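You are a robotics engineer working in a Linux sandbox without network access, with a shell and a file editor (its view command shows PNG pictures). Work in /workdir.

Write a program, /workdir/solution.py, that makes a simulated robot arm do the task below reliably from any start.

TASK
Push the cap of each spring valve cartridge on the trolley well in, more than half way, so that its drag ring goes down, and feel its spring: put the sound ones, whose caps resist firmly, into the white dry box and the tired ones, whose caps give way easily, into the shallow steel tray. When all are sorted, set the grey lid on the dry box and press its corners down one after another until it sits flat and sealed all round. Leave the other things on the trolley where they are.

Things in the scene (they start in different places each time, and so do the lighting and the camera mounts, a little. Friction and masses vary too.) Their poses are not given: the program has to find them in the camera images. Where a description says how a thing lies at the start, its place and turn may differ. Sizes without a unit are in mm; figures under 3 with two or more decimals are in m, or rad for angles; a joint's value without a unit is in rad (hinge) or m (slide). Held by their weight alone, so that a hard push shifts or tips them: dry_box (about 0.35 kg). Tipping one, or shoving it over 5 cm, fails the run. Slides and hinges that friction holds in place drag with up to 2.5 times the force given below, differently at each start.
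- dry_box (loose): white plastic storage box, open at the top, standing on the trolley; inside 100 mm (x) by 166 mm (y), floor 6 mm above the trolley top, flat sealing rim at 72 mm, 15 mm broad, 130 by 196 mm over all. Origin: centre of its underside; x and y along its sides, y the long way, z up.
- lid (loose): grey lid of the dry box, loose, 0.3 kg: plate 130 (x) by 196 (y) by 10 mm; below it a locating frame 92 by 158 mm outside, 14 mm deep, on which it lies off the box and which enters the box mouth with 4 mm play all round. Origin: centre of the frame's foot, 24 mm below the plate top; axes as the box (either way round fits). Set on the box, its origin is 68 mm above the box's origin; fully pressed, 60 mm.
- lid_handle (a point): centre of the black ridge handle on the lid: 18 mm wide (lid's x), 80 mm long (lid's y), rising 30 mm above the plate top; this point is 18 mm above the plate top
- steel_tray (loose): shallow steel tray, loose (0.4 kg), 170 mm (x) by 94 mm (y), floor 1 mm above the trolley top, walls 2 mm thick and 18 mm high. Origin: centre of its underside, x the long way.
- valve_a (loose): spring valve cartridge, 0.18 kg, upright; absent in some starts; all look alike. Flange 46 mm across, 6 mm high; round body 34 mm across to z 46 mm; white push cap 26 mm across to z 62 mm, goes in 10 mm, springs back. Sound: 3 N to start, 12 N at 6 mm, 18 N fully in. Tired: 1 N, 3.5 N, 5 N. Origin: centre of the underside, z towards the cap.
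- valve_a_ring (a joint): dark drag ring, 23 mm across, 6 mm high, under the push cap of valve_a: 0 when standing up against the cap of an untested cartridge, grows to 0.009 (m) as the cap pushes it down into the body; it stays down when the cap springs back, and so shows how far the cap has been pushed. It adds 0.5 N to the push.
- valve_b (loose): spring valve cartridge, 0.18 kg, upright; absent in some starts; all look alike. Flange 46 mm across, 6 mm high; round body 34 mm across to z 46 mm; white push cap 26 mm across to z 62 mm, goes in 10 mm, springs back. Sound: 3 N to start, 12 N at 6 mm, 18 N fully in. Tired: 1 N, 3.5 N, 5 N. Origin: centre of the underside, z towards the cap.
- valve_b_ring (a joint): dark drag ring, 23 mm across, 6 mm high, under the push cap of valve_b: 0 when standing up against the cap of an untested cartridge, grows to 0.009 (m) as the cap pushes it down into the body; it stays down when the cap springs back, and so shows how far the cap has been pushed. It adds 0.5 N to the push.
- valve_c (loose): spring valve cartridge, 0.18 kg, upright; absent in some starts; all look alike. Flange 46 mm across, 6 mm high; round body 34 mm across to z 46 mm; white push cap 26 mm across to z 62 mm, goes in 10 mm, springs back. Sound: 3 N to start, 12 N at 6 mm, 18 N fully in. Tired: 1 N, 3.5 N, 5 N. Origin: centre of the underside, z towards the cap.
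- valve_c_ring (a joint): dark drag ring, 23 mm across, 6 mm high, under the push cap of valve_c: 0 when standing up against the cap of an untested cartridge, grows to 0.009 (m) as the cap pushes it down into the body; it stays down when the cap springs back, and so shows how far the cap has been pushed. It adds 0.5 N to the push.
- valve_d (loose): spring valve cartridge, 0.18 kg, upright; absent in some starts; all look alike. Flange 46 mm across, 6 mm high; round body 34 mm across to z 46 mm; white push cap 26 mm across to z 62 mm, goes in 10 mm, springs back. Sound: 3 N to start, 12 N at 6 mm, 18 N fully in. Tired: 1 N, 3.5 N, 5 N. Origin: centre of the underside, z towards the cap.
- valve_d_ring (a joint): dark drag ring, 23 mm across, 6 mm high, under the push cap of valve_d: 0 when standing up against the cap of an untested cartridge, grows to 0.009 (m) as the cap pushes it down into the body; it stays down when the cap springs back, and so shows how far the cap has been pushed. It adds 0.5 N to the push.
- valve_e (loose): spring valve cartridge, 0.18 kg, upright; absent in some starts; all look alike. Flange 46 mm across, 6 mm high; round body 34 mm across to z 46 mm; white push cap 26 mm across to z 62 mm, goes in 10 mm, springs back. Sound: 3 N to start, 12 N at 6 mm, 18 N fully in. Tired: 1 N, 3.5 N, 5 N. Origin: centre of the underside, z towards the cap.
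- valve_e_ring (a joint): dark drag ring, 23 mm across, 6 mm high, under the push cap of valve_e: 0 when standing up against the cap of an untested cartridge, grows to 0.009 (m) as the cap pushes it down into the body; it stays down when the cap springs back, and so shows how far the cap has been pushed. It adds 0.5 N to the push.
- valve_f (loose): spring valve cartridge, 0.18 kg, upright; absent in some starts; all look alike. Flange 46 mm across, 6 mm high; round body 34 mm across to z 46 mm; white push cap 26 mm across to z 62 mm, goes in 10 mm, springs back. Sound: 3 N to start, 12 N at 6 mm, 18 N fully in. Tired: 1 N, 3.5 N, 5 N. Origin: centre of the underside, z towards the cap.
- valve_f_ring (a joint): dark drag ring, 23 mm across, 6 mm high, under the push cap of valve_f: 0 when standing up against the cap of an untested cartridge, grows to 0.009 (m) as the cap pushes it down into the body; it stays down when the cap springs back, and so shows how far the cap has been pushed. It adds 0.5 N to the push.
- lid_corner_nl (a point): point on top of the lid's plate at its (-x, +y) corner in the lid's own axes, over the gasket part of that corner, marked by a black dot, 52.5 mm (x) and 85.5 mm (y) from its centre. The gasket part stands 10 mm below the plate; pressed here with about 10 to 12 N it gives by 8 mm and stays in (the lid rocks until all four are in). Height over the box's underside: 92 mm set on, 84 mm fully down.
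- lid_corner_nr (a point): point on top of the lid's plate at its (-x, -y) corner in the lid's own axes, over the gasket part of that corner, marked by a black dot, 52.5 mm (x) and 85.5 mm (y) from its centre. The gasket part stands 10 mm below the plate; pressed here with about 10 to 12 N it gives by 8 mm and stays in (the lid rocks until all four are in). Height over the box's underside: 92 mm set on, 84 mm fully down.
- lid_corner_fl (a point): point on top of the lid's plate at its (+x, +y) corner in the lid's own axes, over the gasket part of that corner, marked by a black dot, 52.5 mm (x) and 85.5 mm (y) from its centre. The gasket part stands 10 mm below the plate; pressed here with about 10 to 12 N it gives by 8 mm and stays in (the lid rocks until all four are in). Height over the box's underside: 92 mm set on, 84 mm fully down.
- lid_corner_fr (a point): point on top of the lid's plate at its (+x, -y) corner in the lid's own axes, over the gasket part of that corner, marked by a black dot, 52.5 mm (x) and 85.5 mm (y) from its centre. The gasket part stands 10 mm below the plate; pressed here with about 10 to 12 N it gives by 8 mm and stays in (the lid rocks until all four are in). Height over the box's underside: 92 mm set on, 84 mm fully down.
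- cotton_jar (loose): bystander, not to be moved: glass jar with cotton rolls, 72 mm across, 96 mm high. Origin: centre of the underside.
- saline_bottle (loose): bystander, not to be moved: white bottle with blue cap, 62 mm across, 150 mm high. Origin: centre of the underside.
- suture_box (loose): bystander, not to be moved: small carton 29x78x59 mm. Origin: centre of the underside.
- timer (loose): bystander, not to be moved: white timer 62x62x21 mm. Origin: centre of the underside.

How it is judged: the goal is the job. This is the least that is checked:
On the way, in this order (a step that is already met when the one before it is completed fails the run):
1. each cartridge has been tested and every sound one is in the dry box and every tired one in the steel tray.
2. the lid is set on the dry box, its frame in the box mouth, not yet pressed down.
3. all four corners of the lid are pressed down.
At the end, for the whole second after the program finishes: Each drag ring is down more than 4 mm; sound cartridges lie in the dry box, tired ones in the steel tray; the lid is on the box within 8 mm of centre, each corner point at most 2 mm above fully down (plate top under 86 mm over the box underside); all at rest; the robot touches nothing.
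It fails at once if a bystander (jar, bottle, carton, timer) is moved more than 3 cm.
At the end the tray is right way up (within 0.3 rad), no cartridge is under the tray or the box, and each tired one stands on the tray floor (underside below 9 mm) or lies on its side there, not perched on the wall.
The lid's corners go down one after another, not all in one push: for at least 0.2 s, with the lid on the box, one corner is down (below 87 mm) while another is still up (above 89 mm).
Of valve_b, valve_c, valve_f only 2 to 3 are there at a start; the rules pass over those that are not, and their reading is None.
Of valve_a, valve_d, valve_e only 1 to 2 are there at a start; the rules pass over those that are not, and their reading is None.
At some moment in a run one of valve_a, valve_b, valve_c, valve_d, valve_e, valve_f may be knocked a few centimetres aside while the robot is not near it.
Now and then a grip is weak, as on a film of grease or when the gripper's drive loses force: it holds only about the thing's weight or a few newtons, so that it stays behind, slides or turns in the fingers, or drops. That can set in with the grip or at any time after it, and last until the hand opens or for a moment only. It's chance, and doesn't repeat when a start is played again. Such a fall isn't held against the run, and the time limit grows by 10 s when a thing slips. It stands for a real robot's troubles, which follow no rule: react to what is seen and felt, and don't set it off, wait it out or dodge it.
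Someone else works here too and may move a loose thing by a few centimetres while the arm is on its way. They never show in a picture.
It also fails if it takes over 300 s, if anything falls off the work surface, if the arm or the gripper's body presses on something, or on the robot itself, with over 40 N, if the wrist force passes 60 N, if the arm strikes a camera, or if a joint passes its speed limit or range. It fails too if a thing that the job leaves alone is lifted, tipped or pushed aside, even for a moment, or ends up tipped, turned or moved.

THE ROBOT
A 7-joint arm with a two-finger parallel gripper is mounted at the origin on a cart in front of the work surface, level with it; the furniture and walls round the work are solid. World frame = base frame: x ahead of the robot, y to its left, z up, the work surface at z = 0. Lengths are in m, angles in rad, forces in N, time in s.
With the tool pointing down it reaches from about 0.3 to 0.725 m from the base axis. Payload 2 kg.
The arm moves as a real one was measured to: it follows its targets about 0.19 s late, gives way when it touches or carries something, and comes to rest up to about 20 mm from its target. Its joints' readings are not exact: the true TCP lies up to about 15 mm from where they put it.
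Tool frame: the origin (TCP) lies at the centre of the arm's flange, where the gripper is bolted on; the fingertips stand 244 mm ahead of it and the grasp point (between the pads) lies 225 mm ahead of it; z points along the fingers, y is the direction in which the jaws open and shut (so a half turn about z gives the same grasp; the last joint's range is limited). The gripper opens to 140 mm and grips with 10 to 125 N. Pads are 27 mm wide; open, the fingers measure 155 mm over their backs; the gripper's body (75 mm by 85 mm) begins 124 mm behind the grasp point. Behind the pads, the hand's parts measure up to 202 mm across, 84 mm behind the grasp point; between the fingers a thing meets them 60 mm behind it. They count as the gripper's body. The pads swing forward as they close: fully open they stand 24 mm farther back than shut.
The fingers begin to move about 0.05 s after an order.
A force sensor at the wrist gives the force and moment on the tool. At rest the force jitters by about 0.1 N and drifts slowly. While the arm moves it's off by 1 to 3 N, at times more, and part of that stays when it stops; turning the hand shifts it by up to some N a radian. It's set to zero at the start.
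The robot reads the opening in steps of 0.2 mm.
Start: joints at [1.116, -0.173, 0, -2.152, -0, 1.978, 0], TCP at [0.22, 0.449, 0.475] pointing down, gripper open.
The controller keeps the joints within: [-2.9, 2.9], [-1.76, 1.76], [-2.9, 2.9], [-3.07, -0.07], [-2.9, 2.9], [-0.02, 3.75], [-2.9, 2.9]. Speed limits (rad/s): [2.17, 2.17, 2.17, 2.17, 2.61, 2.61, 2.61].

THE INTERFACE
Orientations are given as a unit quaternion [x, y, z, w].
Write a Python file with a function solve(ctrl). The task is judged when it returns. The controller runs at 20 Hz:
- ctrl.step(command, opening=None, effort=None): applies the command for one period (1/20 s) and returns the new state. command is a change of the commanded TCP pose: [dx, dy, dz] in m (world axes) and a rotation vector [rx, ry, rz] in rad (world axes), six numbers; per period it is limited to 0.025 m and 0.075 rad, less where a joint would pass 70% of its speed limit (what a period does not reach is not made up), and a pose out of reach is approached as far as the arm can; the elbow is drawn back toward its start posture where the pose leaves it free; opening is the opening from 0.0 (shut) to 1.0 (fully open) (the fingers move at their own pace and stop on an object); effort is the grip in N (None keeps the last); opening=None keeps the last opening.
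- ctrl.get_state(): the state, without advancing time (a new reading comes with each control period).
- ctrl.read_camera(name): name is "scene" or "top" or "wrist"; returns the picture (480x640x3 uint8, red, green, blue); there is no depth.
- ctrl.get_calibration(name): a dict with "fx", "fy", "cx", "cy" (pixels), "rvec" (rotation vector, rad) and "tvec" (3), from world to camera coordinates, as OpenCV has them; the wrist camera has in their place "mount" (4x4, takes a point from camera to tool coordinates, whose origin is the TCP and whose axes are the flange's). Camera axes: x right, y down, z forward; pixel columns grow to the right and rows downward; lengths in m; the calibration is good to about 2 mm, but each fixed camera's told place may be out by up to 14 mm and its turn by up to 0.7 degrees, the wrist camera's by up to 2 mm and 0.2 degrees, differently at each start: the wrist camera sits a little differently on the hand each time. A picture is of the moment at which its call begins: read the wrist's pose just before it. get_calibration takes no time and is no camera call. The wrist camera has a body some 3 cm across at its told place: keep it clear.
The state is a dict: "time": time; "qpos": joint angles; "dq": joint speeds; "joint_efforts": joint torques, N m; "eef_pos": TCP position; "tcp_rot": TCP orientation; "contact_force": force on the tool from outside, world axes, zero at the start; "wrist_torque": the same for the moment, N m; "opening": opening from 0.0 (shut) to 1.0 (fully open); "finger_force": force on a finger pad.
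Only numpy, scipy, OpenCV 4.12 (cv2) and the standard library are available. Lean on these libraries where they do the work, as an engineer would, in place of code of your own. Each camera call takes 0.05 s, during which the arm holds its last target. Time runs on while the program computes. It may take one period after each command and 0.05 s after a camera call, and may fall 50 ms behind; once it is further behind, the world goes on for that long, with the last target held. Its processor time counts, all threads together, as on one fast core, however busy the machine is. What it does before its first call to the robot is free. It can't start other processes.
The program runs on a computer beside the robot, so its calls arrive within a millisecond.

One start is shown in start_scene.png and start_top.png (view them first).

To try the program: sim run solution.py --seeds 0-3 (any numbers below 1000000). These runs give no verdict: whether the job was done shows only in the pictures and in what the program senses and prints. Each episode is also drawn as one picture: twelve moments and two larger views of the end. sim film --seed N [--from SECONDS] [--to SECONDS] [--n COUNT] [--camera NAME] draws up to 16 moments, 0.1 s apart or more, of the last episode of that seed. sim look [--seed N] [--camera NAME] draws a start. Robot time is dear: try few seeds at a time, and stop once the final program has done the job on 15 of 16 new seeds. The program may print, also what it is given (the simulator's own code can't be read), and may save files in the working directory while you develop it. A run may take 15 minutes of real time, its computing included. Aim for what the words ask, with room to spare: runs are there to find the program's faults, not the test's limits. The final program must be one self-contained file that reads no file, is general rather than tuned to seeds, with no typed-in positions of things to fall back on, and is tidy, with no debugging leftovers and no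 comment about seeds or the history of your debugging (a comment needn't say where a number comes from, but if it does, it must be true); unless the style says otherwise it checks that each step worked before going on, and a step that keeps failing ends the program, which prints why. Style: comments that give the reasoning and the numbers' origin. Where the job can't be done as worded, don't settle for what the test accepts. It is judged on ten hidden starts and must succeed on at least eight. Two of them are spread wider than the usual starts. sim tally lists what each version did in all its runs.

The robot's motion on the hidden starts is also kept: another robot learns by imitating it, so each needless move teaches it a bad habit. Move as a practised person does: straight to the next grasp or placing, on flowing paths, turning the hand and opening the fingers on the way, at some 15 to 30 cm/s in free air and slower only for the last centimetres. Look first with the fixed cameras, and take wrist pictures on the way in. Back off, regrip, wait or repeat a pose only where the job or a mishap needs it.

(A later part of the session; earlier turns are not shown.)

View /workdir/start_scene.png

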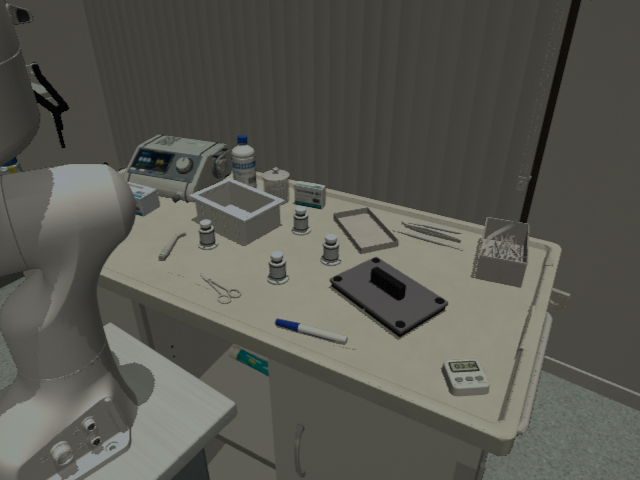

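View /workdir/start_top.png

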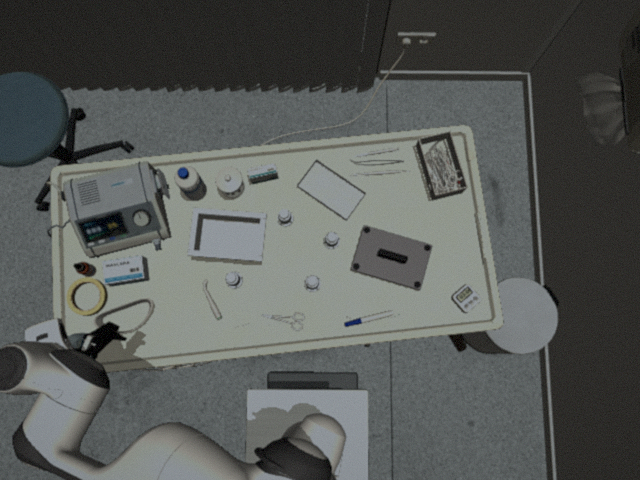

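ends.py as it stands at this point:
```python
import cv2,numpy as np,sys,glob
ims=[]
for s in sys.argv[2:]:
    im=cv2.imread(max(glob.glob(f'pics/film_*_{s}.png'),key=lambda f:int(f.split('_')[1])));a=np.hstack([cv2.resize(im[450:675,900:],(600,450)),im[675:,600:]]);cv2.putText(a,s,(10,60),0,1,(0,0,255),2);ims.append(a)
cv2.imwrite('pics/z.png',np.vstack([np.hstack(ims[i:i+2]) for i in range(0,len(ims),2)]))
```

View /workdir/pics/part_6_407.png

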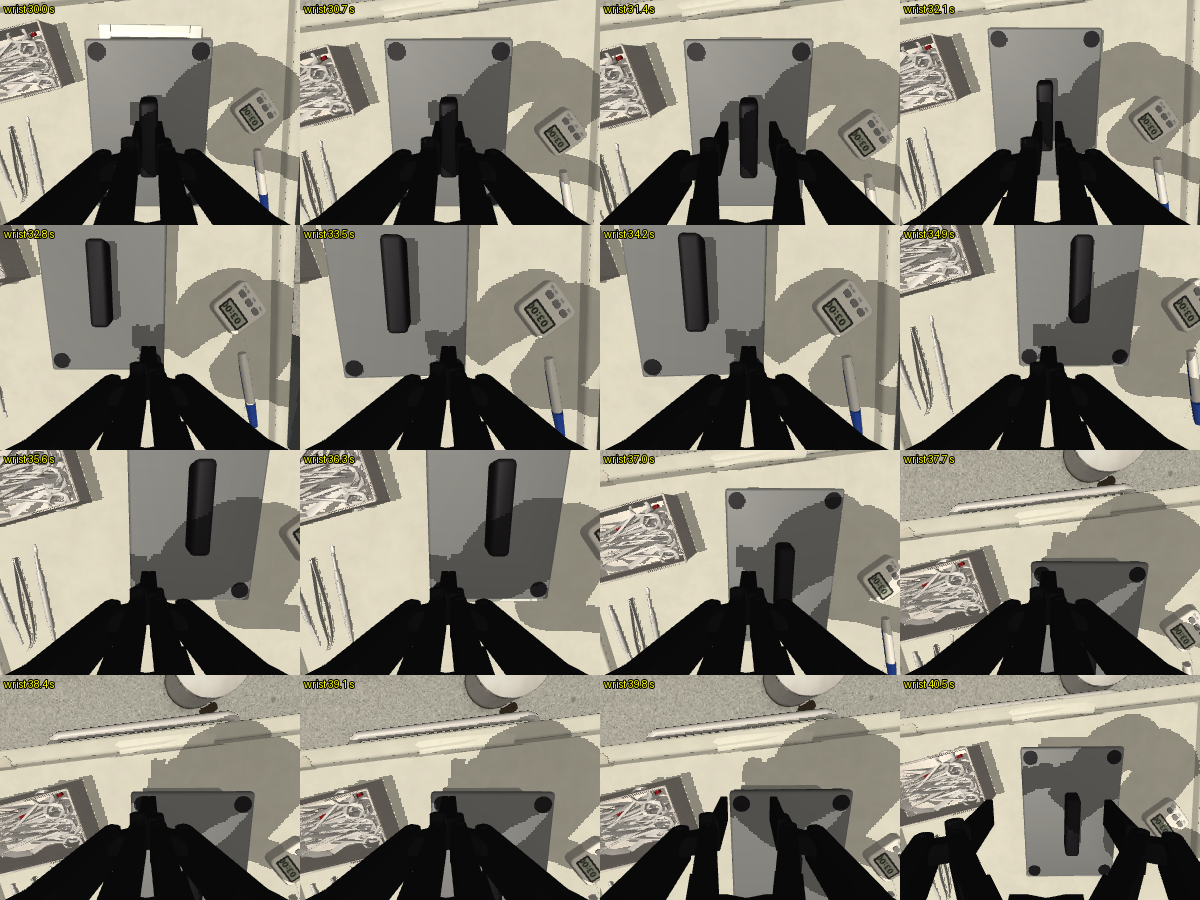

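```bash
cd /workdir; sim film --seed 407 --from 28.7 --to 30.2 --n 16 --camera wrist; python3 - <<'EOF'
import cv2,numpy as np
def cell(f,i):
    im=cv2.imread(f); r,c=divmod(i,4); return cv2.resize(im[r*225:r*225+225,c*300:c*300+300],None,fx=2,fy=2,interpolation=cv2.INTER_CUBIC)
a=[cell('pics/part_6_407.png',1),cell('pics/part_6_407.png',2),cell('pics/part_4_407.png',7),cell('pics/part_4_407.png',9),cell('pics/part_7_407.png',13),cell('pics/part_4_407.png',8)]
cv2.imwrite('pics/z.png',np.vstack([np.hstack(a[:3]),np.hstack(a[3:])]))
EOF
grep "fit box" data/n_4e454.txt | grep wrist | cut -c1-130
```

View /workdir/pics/z.png

```text
picture: /workdir/pics/part_7_407.png
7.38    fit box pic 6 wrist [ 548.9 -335.5    8.7] yaw -0.022 [-0.  -4.4] m 0.88 sh 0.25 tip [ 505.  -100.   143.2]
7.38    fit box pic 6 wrist [ 549.1 -335.6    8.3] yaw -0.022 [-0.1 -4.5] m 0.87 sh 0.25 tip [ 505.  -100.   143.2]
7.67    fit box pic 7 wrist [ 546.7 -303.1    8. ] yaw -0.018 [-2.6  0.3] m 0.43 sh 0.58 tip [ 523.6 -174.   144.4]
7.67    fit box pic 7 wrist [ 546.  -337.6    8.1] yaw -0.018 [-2.9  0.4] m 0.94 sh 0.36 tip [ 523.6 -174.   144.4]
7.67    fit box pic 7 wrist [ 556.3 -337.7    6.5] yaw -0.018 [ 0. -0.] m 0.09 sh 0.31 tip [ 523.6 -174.   144.4]
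7.97    fit box pic 8 wrist [ 546.  -338.     8.6] yaw -0.019 [-6.4  4.7] m 0.93 sh 0.66 tip [ 540.1 -247.   141.6]
7.97    fit box pic 8 wrist [ 546.5 -312.5    8.4] yaw -0.019 [-6.4  1.1] m 0.67 sh 0.72 tip [ 540.1 -247.   141.6]
8.22    fit box pic 9 wrist [ 546.1 -339.     8.6] yaw -0.019 [-8.   5.3] m 0.90 sh 0.71 tip [ 545.  -276.9  132.5]
8.22    fit box pic 9 wrist [ 546.6 -311.     8.1] yaw -0.019 [-7.9  5.1] m 0.67 sh 0.72 tip [ 545.  -276.9  132.5]
21.77    fit box pic 24 wrist [ 509.6 -333.8    7.9] yaw -0.061 [-7.5  5.4] m 0.20 sh 0.32 tip [ 570.5 -118.1  147.3]
21.77    fit box pic 24 wrist [ 534.1 -325.1   11.4] yaw -0.232 [-6.5  6.6] m 0.16 sh 0.30 tip [ 570.5 -118.1  147.3]
21.77    fit box pic 24 wrist [ 545.9 -336.8    8.8] yaw -0.021 [-8.   5.2] m 0.31 sh 0.25 tip [ 570.5 -118.1  147.3]
22.07    fit box pic 25 wrist [ 545.9 -337.9    9. ] yaw -0.022 [-8.8  8.4] m 0.92 sh 0.53 tip [ 562.  -194.6  151.1]
22.07    fit box pic 25 wrist [ 546.3 -316.     8.6] yaw -0.023 [-8.6  5.3] m 0.61 sh 0.61 tip [ 562.  -194.6  151.1]
22.38    fit box pic 26 wrist [ 545.9 -339.8    8.9] yaw -0.020 [-9.3  8.2] m 0.89 sh 0.75 tip [ 553.5 -274.3  147.8]
22.68    fit box pic 27 wrist [ 545.7 -338.7    7.3] yaw -0.020 [-8.6 10.9] m 0.89 sh 0.57 tip [ 545.4 -348.4  148.7]
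22.68    fit box pic 27 wrist [ 544.5 -400.     8.7] yaw -0.018 [-8.9  8.4] m 0.50 sh 0.77 tip [ 545.4 -348.4  148.7]
22.93    fit box pic 28 wrist [ 545.8 -338.7    6.4] yaw -0.021 [-8.4 14.1] m 0.59 sh 0.51 tip [ 545.2 -377.3  137.7]
22.93    fit box pic 28 wrist [ 544.6 -394.2    8.8] yaw -0.017 [-8.2  9.2] m 0.29 sh 0.71 tip [ 545.2 -377.3  137.7]
```

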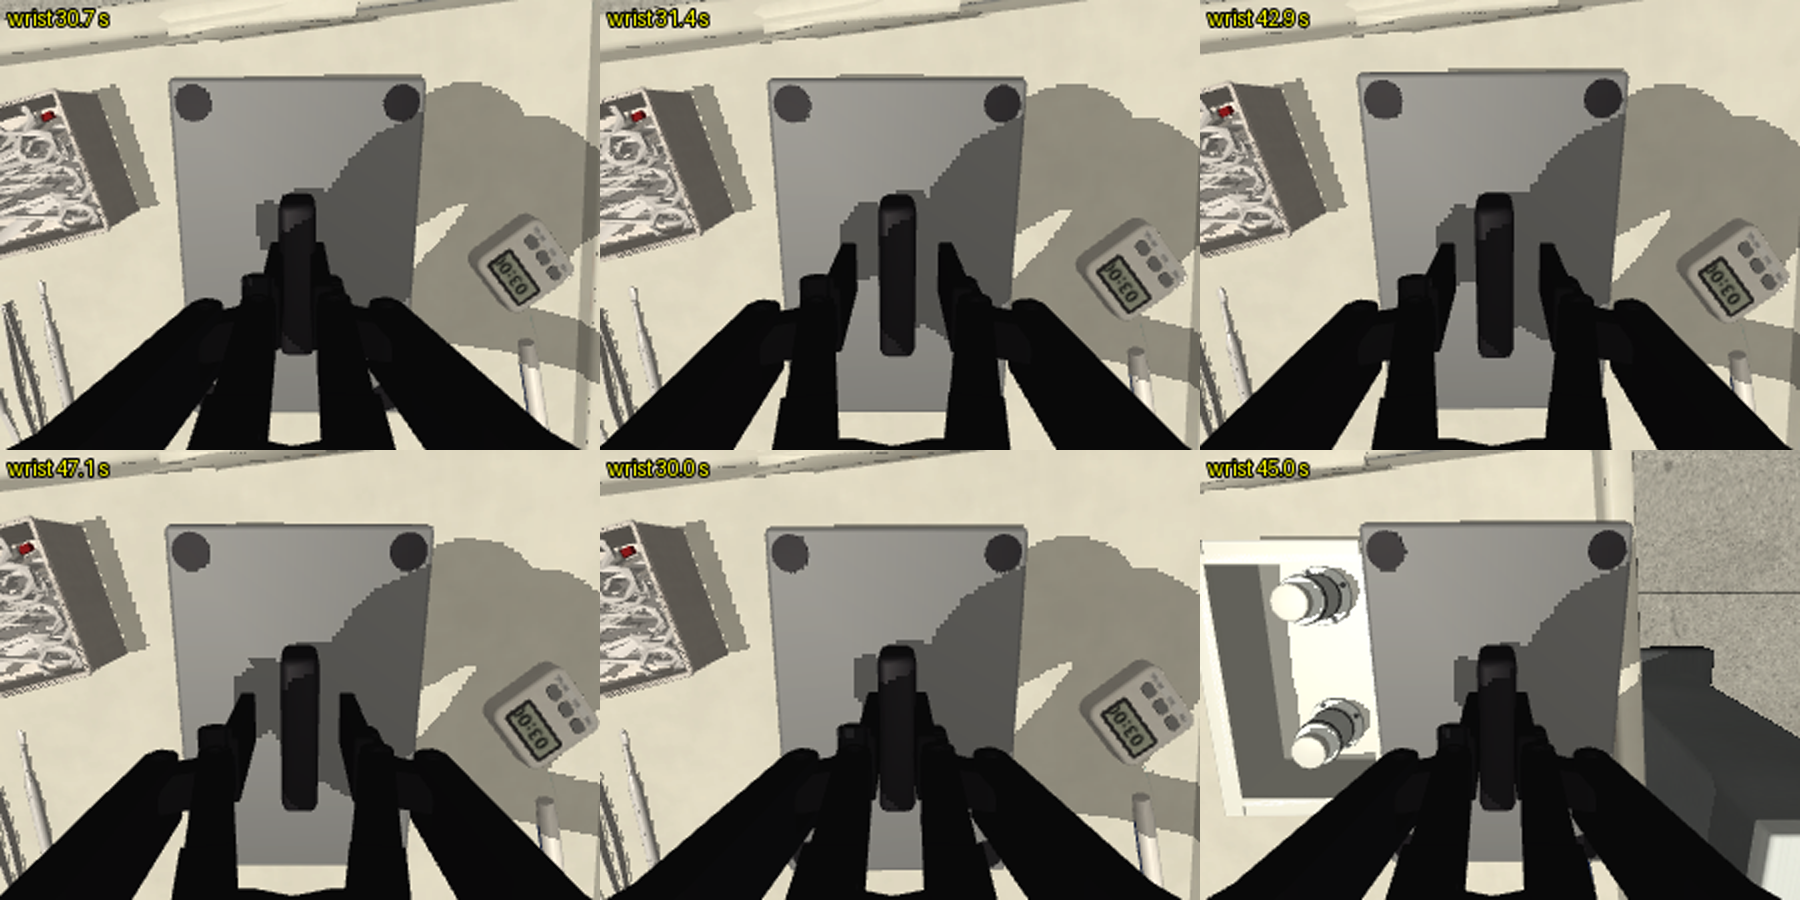

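```bash
cd /workdir; for f in $(ls -t data/n_*.txt | head -40); do awk '/set_lid_on/{s=1} s&&/ lower /{print FILENAME,$0; s=0}' $f; done | cut -c1-90; python3 - <<'EOF'
import pickle,numpy as np
from scipy.spatial.transform import Rotation as R
np.set_printoptions(precision=1,suppress=True,linewidth=200)
d=pickle.load(open('data/r_4e454.pkl','rb'))
for s in d['log']:
    if 28.8<s['time']<30.5:
        r=R.from_quat(s['tcp_rot']).as_matrix(); tip=np.array(s['eef_pos'])+.244*r[:,2]
        print('%.2f'%s['time'],tip*1e3,s['ref'][:3]*1e3,r[:2,2]*1e3,np.array(s['contact_force']))
EOF
```

```text
data/n_4e454.txt 30.00 lower True err [ 0.2  0.6 -2.8 -0.5]
data/n_086be.txt 45.33 lower True err [ 0.1  0.1 -1.9  1.8]
data/n_5527f.txt 38.96 lower True err [ 0.2  1.  -1.5 -0.4]
data/n_dc4ff.txt 35.82 lower True err [-0.4  1.6 -0.8  1.2]
data/n_f8ba7.txt 36.78 lower False err [ 0.8  0.2 -4.3 -1. ]
data/n_2652e.txt 36.62 lower True err [ 0.1  1.1 -3.3  2.7]
data/n_32b8c.txt 36.83 lower True err [-0.  -0.4 -2.7  0.4]
data/n_29563.txt 32.15 lower True err [-0.2  0.7  4.5 -3.9]
data/n_29563.txt 51.01 lower False err [-1.5  1.  -9.   0.4]
data/n_5b8d5.txt 48.25 lower False err [-0.9 -0.2  2.6  1.4]
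data/n_5b8d5.txt 52.45 lower True err [ 1.7 -0.5  2.3  0.4]
data/n_5b8d5.txt 65.70 lower True err [-0.6 -0.6 -0.6  0. ]
data/n_58e0e.txt 37.38 lower True err [-0.2 -1.  -1.3 -0. ]
data/n_b85c9.txt 45.02 lower False err [0.1 0.  3.3 0.2]
data/n_b85c9.txt 49.67 lower True err [ 0.   1.1 -1.5  1.9]
data/n_a248a.txt 45.76 lower True err [ 0.2  1.  -2.  -0. ]
data/n_bfb6d.txt 39.68 lower True err [ 0.2  2.2  1.4 -0.4]
data/n_d6317.txt 36.56 lower True err [ 0.6  1.3 -1.2  2.1]
data/n_dc4d6.txt 61.80 lower False err [-0.9 -1.   1.   3.9]
data/n_dc4d6.txt 67.15 lower True err [-0.2  0.7 -3.9 -0.2]
data/n_b6056.txt 92.67 lower True err [ 0.8  0.6 -3.8  0.9]
data/n_695f6.txt 29.12 lower True err [-0.2  0.4 -2.3  0.1]
28.90 [ 545.2 -323.8  147.8] [ 545.4 -334.2  141.5] [ 2.6 -0.3] [ 0.5 -0.8 -2.3]
28.95 [ 544.7 -327.3  146.1] [ 545.1 -335.7  140.3] [1.8 0.4] [ 0.7 -0.7 -3.1]
29.00 [ 544.4 -329.6  144.4] [ 545.  -336.7  139.4] [0.5 1.2] [ 0.7 -0.  -3. ]
29.10 [ 544.3 -332.6  141.2] [ 544.8 -337.7  129.7] [-2.  2.] [ 0.1 -0.3 -3.2]
29.15 [ 544.4 -333.5  139.7] [ 544.7 -338.   124.5] [-2.7  2.1] [ 0.7 -0.4 -1.8]
29.20 [ 545.2 -334.4  137.7] [ 544.7 -338.2  120.3] [-0.7  1.5] [ 0.8  0.  -1.5]
29.25 [ 546.1 -335.3  134.8] [ 544.6 -338.3  118.7] [1.6 0.7] [ 1.3 -0.2 -1.8]
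29.30 [ 546.4 -336.2  131.1] [ 544.6 -338.4  118.5] [ 2.7 -0.1] [ 0.9  0.  -3.1]
29.35 [ 546.  -337.   127.3] [ 544.6 -338.5  118.4] [ 1.9 -0.4] [ 1.1  0.4 -3.7]
29.40 [ 545.3 -337.5  123.8] [ 544.6 -338.5  118.3] [0.2 0. ] [ 1.   0.2 -3.8]
29.45 [ 544.7 -338.   120.9] [ 544.6 -338.5  118.2] [-1.5  0.5] [ 0.3  0.5 -3.6]
29.50 [ 544.2 -338.4  118.5] [ 544.6 -338.5  115.6] [-2.6  0.8] [ 0.4  0.7 -3.5]
29.55 [ 544.  -338.7  116.8] [ 544.6 -338.6  113.4] [-3.   0.7] [ 0.6  0.8 -3. ]
29.60 [ 544.1 -338.9  115.4] [ 544.6 -338.6  111.4] [-2.4  0.1] [ 0.4  0.3 -3.6]
29.65 [ 544.3 -338.9  114.3] [ 544.6 -338.6  109.4] [-1.7 -0.5] [ 0.6 -0.1 -3.5]
29.70 [ 544.5 -338.8  113.4] [ 544.6 -338.6  107.4] [-1.  -0.7] [ 1.1  0.3 -2.9]
29.75 [ 544.8 -338.5  112.7] [ 544.6 -338.6  105.4] [-0.4 -0.8] [ 0.9  0.1 -2.9]
29.80 [ 544.9 -338.2  111.8] [ 544.6 -338.6  103.4] [ 0.1 -0.7] [ 0.8  0.5 -2.5]
29.85 [ 545.  -338.   110.7] [ 544.6 -338.6  101.4] [ 0.5 -0.7] [ 0.6  0.2 -2.5]
29.90 [ 545.  -337.9  109.3] [ 544.6 -338.6   99.8] [ 0.7 -0.6] [ 0.3  0.5 -2.5]
29.95 [ 544.9 -337.9  107.4] [ 544.6 -338.6   98.6] [ 0.9 -0.6] [ 0.5  0.2 -2.7]
30.00 [ 544.8 -337.9  105.3] [ 544.6 -338.6   97.8] [ 1.  -0.6] [-1.4  3.7 20.6]
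30.05 [ 545.  -338.   105.3] [ 544.6 -338.6  105.3] [ 1.5 -0.8] [0.4 1.2 4.5]
30.10 [ 545.3 -338.2  105.1] [ 544.6 -338.6  105.3] [ 2.6 -1.1] [ 1.   0.5 -0.1]
30.15 [ 545.3 -338.2  105. ] [ 544.6 -338.6  105.3] [ 2.7 -0.7] [1.3 0.3 0.1]
30.20 [ 545.3 -338.3  105. ] [ 544.6 -338.6  107.9] [ 2.9 -0.3] [0.8 0.4 0.1]
30.25 [ 545.2 -338.2  104.9] [ 544.6 -338.6  113.1] [3.  0.1] [ 0.8  0.6 -0.2]
30.30 [ 545.  -338.   105.2] [ 544.6 -338.6  120.6] [2.  1.1] [ 0.7  0.5 -0.8]
30.40 [ 544.4 -337.3  109.5] [ 544.6 -338.6  132. ] [-2.9  4.8] [ 0.8  0.2 -0.7]
30.45 [ 544.9 -337.3  113.6] [ 544.6 -338.6  136.2] [-3.1  5.3] [ 1.2  0.3 -1.1]
```

```bash
cd /workdir; python3 - <<'EOF'
import glob,os,re,numpy as np
np.set_printoptions(precision=1,suppress=True,linewidth=200)
for f in sorted(glob.glob('data/n_*.txt'),key=os.path.getmtime)[-45:]:
    box=[];seal=None;L=[]
    for l in open(f):
        m=re.search(r'fit (\w+) pic (\d+) wrist \[(.*?)\] yaw (\S+) \[(.*?)\] m (\S+) sh (\S+)',l)
        if m:
            p=np.array(m[3].split(),float);t=np.array(m[5].split(),float)
            if m[1]=='box' and float(m[6])>.6 and float(m[7])>.45: box.append(np.r_[p,t])
            if m[1]=='lid' and seal and float(m[6])>.6: L.append(np.r_[p,t])
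        if l.strip().endswith(' seal'): seal=1;L=[]
        if seal and (' push' in l or 'find_again' in l):
            if L and box: print(f[7:12],'d',np.mean(L,0)-np.mean(box[-3:],0),'n',len(L),'tilt sd',np.std(L,0)[3:], 'push' in l)
            seal=None
EOF
```

```text
695f6 d [-1.4 -0.4 66.4  1.   5.8] n 3 tilt sd [0.1 0.3] True
b6056 d [-0.9  0.6 65.5 -1.2  3.1] n 3 tilt sd [0.8 0.4] True
dc4d6 d [-1.1  2.  65.5  5.  -1.7] n 3 tilt sd [0.3 0.6] True
d6317 d [ -1.6  -7.2  66.3  -7.2 -17.3] n 2 tilt sd [0.2 0.6] True
bfb6d d [ -0.6   2.2  70.1  -4.1 -30.2] n 2 tilt sd [1.1 0.8] True
a248a d [ -1.9  -8.9  66.5  -2.2 -31.7] n 3 tilt sd [0.3 1.5] True
b85c9 d [ -2.1  -8.7  66.5   2.  -28.7] n 3 tilt sd [0.2 1.2] True
58e0e d [ -0.4  -2.4  65.3 -20.5   2.9] n 3 tilt sd [1.3 1.1] True
5b8d5 d [  8.2   2.7  70.  -20.2  63.3] n 3 tilt sd [0.6 0.4] True
29563 d [  9.3   5.1  68.9  11.8 -33.3] n 1 tilt sd [0. 0.] True
29563 d [  -1.7    1.1   63.1 -118.7   35.2] n 2 tilt sd [0.9 0.9] True
32b8c d [-0.   8.6 66.1 -1.2 -1.5] n 3 tilt sd [1.  0.6] True
2652e d [-1.3  1.2 64.5 -3.5  7.4] n 3 tilt sd [0.4 0.7] True
f8ba7 d [-0.9 -8.3 65.5  8.2  2.9] n 3 tilt sd [0.1 1.1] True
dc4ff d [ -2.4  -8.5  66.7   6.1 -23.9] n 3 tilt sd [0.2 1.5] True
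5527f d [ -2.4  10.4  66.7   3.4 -30.1] n 3 tilt sd [0.7 1.6] True
086be d [ -1.5  -0.1  67.    1.9 -32.9] n 3 tilt sd [0.5 1.1] True
4e454 d [-0.9 -6.5 65.4 -2.7  6.4] n 3 tilt sd [0.3 1.4] True
```

```bash
cd /workdir; sim run solution.py --seeds 410-415 2>&1 | grep -v drawn; python3 ends.py x 410 411 412 413 414 415
```

View /workdir/pics/z.png

```text
seed 410: ran (53.68 s, 2.13 s of it while the program computed)
  peaks (forces smoothed over 0.04 s; joint_speed as a share of its limit): {'wrist_N': 30.3, 'joint_speed': 0.35}
  printed:
    5.0 s: 4.4 N half way in: tired
    6.3 s: the grip is weak; gripping harder
    8.0 s: cartridge: it may not rest where it should
    8.6 s: found it upright, in its place
    11.1 s: 11.4 N half way in: sound
    17.9 s: 11.6 N half way in: sound
    25.3 s: 3.3 N half way in: tired
    32.4 s: 11.1 N half way in: sound
    51.7 s: sealed; the corners stopped within 1.9 mm of one height
seed 411: ran (48.37 s, 2.22 s of it while the program computed)
  peaks (forces smoothed over 0.04 s; joint_speed as a share of its limit): {'wrist_N': 28.52, 'joint_speed': 0.58}; upsets: ['valve_b was moved 29 mm at 9.2 s', 'valve_c knocked at 15.9 s']
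  printed:
    5.8 s: 11.3 N half way in: sound
    13.1 s: 3.8 N half way in: tired
    20.0 s: 11.8 N half way in: sound
    20.0 s: a sorted cartridge has been knocked aside
    26.4 s: 11.8 N half way in: sound
    46.4 s: sealed; the corners stopped within 2.1 mm of one height
seed 412: ran (55.7 s, 1.75 s of it while the program computed)
  peaks (forces smoothed over 0.04 s; joint_speed as a share of its limit): {'wrist_N': 30.63, 'joint_speed': 0.53}; upsets: ['valve_f knocked at 24.6 s']
  printed:
    5.3 s: 11.7 N half way in: sound
    12.2 s: 12.0 N half way in: sound
    19.4 s: 11.4 N half way in: sound
    26.2 s: 3.5 N half way in: tired
    32.4 s: 3.3 N half way in: tired
    53.8 s: sealed; the corners stopped within 1.7 mm of one height
seed 413: ran (47.26 s, 1.91 s of it while the program computed)
  peaks (forces smoothed over 0.04 s; joint_speed as a share of its limit): {'wrist_N': 30.09, 'joint_speed': 0.38}; upsets: ['dry_box was moved 29 mm at 3.3 s']
  printed:
    5.1 s: 11.0 N half way in: sound
    11.8 s: 11.5 N half way in: sound
    13.2 s: the grip is weak; gripping harder
    15.7 s: cartridge: it may not rest where it should
    16.3 s: found it upright, in its place
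    19.6 s: 4.5 N half way in: tired
    25.6 s: 3.7 N half way in: tired
    45.3 s: sealed; the corners stopped within 1.5 mm of one height
seed 414: ran (48.0 s, 1.4 s of it while the program computed)
  peaks (forces smoothed over 0.04 s; joint_speed as a share of its limit): {'wrist_N': 28.56, 'joint_speed': 0.48}
  printed:
    5.2 s: 11.3 N half way in: sound
    11.7 s: 11.0 N half way in: sound
    18.5 s: 3.9 N half way in: tired
    26.3 s: 11.3 N half way in: sound
    27.7 s: the grip is weak; gripping harder
    30.2 s: cartridge: it may not rest where it should
    30.8 s: found it upright, in its place
    46.0 s: sealed; the corners stopped within 2.0 mm of one height
seed 415: ran (40.4 s, 1.7 s of it while the program computed)
  peaks (forces smoothed over 0.04 s; joint_speed as a share of its limit): {'wrist_N': 30.07, 'joint_speed': 0.45}; upsets: ['valve_f knocked at 39.0 s']
  printed:
    5.3 s: 3.8 N half way in: tired
    12.2 s: 12.0 N half way in: sound
    18.8 s: 11.5 N half way in: sound
    38.5 s: sealed; the corners stopped within 2.2 mm of one height
6 run
```

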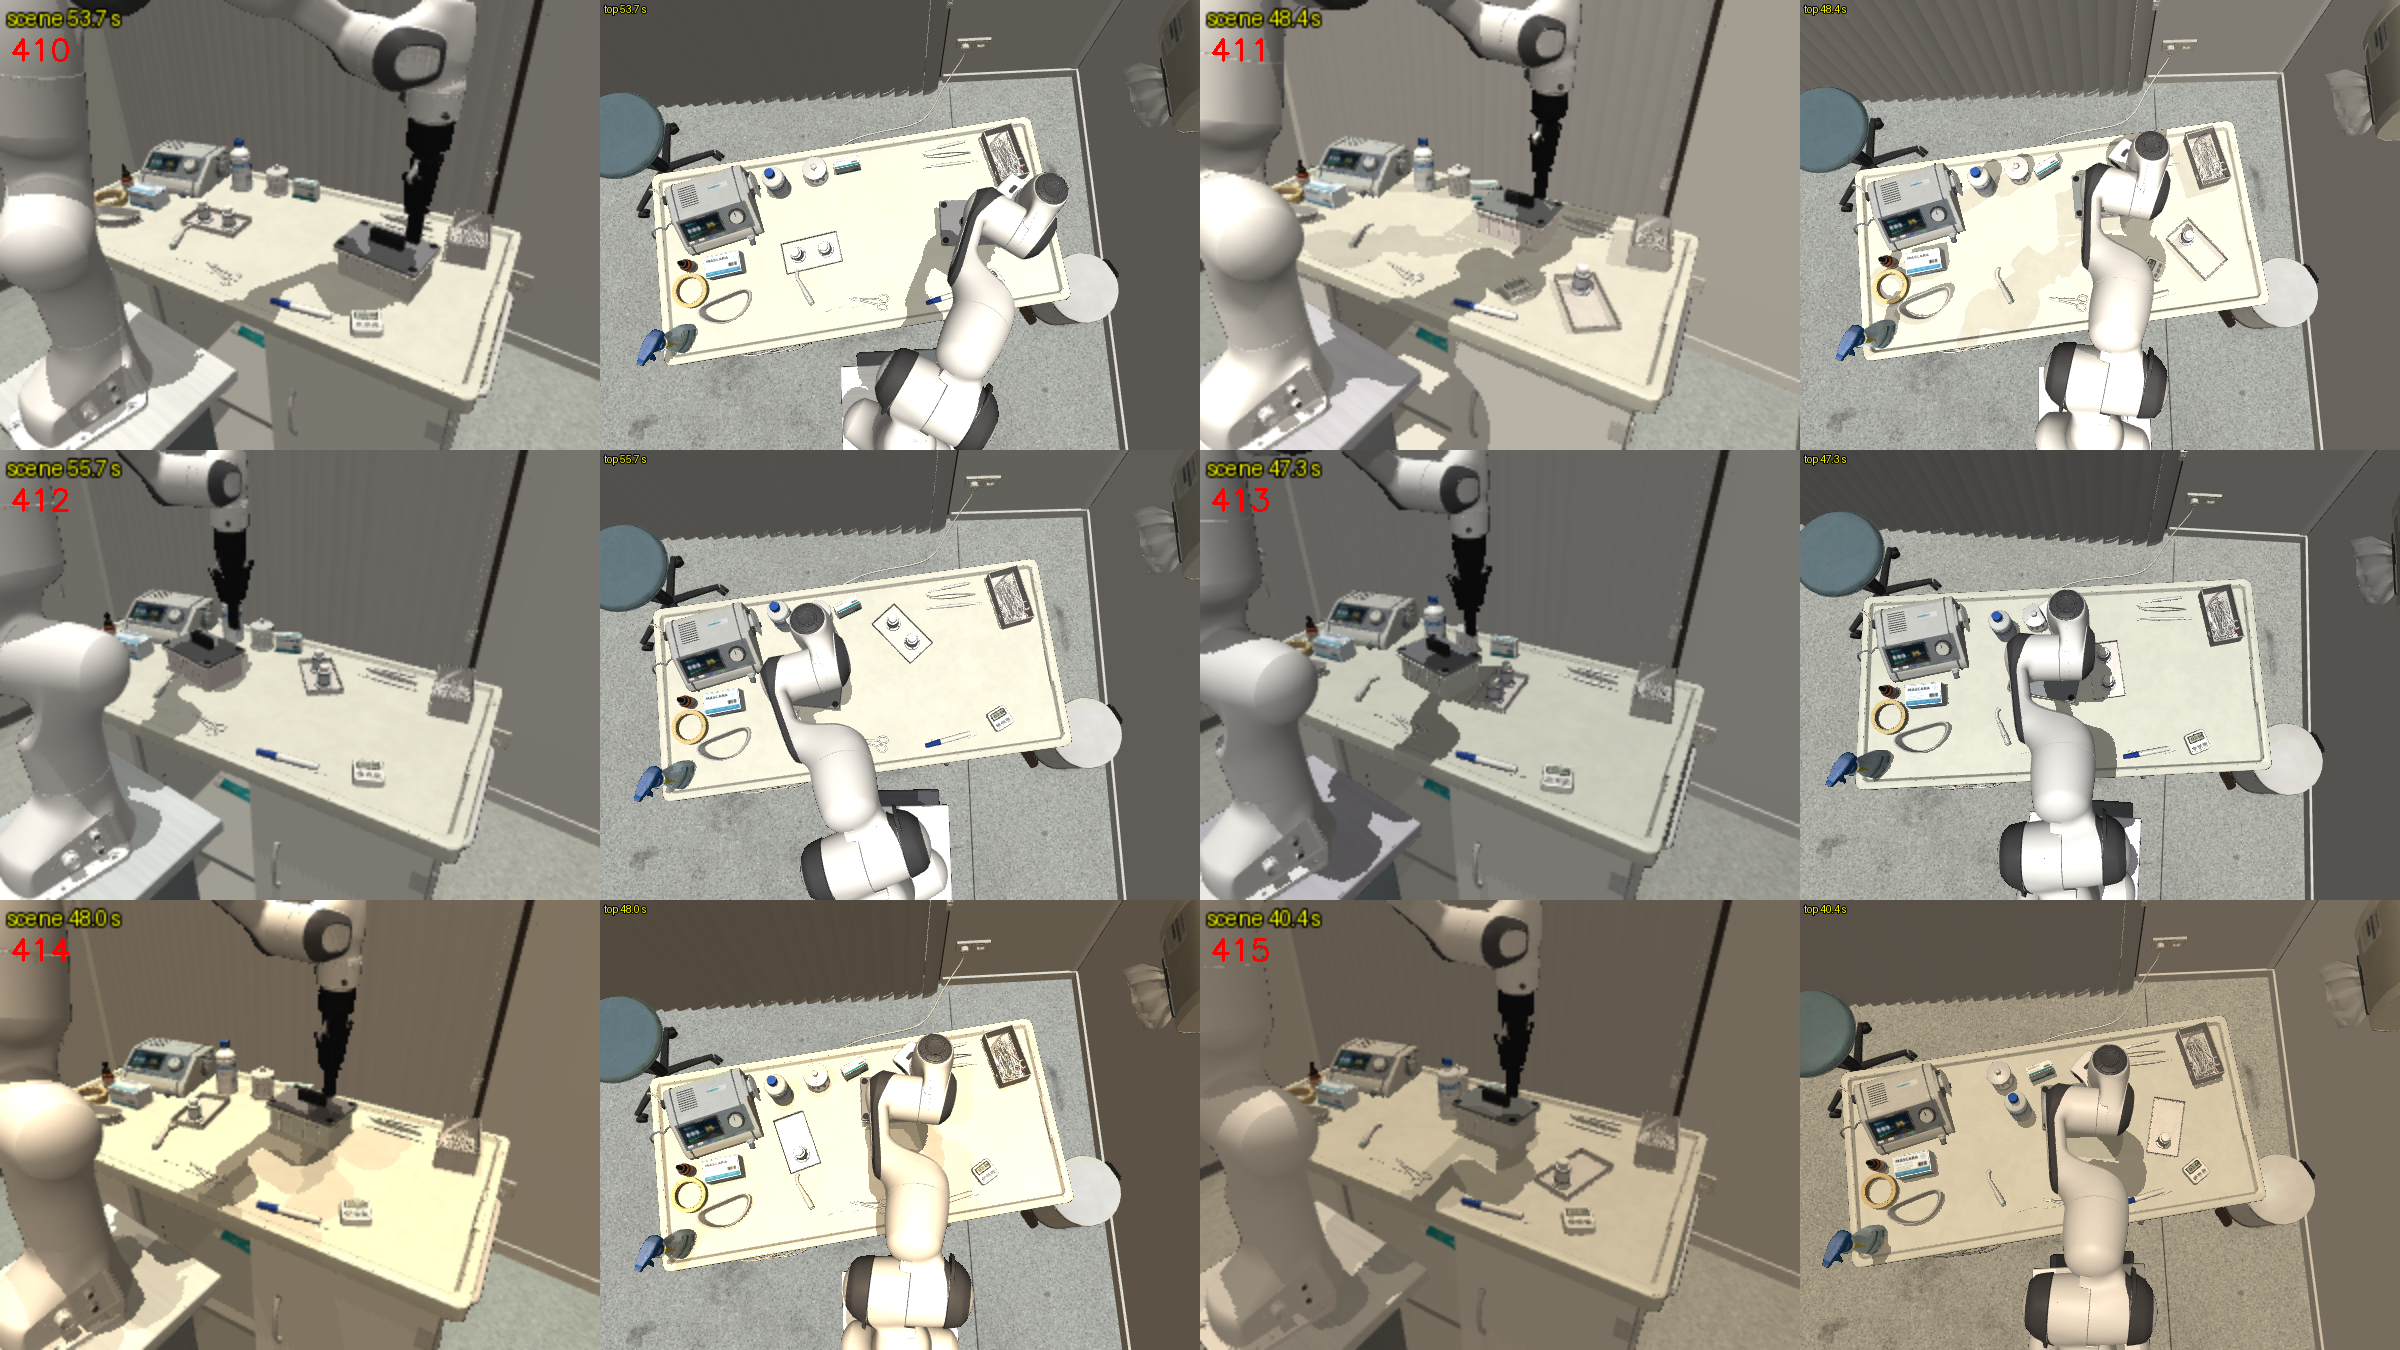

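```bash
cd /workdir; sim tally | tail -22 | cut -c1-400; wc -l solution.py; awk 'length>120' solution.py | wc -l; grep -n -i "seed\|debug\|open(\|pickle" solution.py; grep -n "^import\|^from" solution.py; cat src/a_vision.py src/b_arm.py src/c_job.py | cmp - solution.py && echo same
```

```text
versions 1-14: 50 runs
version 15, dev.py: 4 runs, on seeds 13-16; peak wrist force 31 N, highest fall 7 mm, largest shift of a thing to be left alone 0 mm
version 16, dev.py: 1 runs, on seeds 14; peak wrist force 57 N, highest fall 12 mm, largest shift of a thing to be left alone 0 mm
version 17, dev.py: 1 runs, on seeds 10; peak wrist force 30 N, highest fall 22 mm, largest shift of a thing to be left alone 0 mm
version 18, dev.py: 1 runs, on seeds 10; peak wrist force 40 N, highest fall 3 mm, largest shift of a thing to be left alone 0 mm
version 19, solution.py: 16 runs, on seeds 100-115; peak wrist force 32 N, highest fall 2 mm, largest shift of a thing to be left alone 1 mm
version 20, dev.py: 1 runs, on seeds 102; peak wrist force 29 N, highest fall 0 mm, largest shift of a thing to be left alone 0 mm
version 21, cap.py: 62 runs, on seeds 110-111,200-259; peak wrist force 0 N, highest fall 0 mm, largest shift of a thing to be left alone 1 mm
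version 22, dev.py: 3 runs, on seeds 110-111,234; peak wrist force 32 N, highest fall 0 mm, largest shift of a thing to be left alone 0 mm
version 23, solution.py: 6 runs, on seeds 300-305; peak wrist force 33 N, highest fall 13 mm, largest shift of a thing to be left alone 0 mm
version 24, dev.py: 1 runs, on seeds 300; peak wrist force 30 N, highest fall 0 mm, largest shift of a thing to be left alone 0 mm
version 25, dev.py: 3 runs, on seeds 300-301,407; peak wrist force 29 N, highest fall 0 mm, largest shift of a thing to be left alone 0 mm
version 26, solution.py as it stands: 16 runs, on seeds 400-415; peak wrist force 40 N, highest fall 0 mm, largest shift of a thing to be left alone 1 mm
1729 solution.py
0
8:import copy
9:import itertools
11:import cv2
12:import numpy as np
13:from scipy import ndimage
14:from scipy.optimize import least_squares
15:from scipy.spatial.transform import Rotation
same
```

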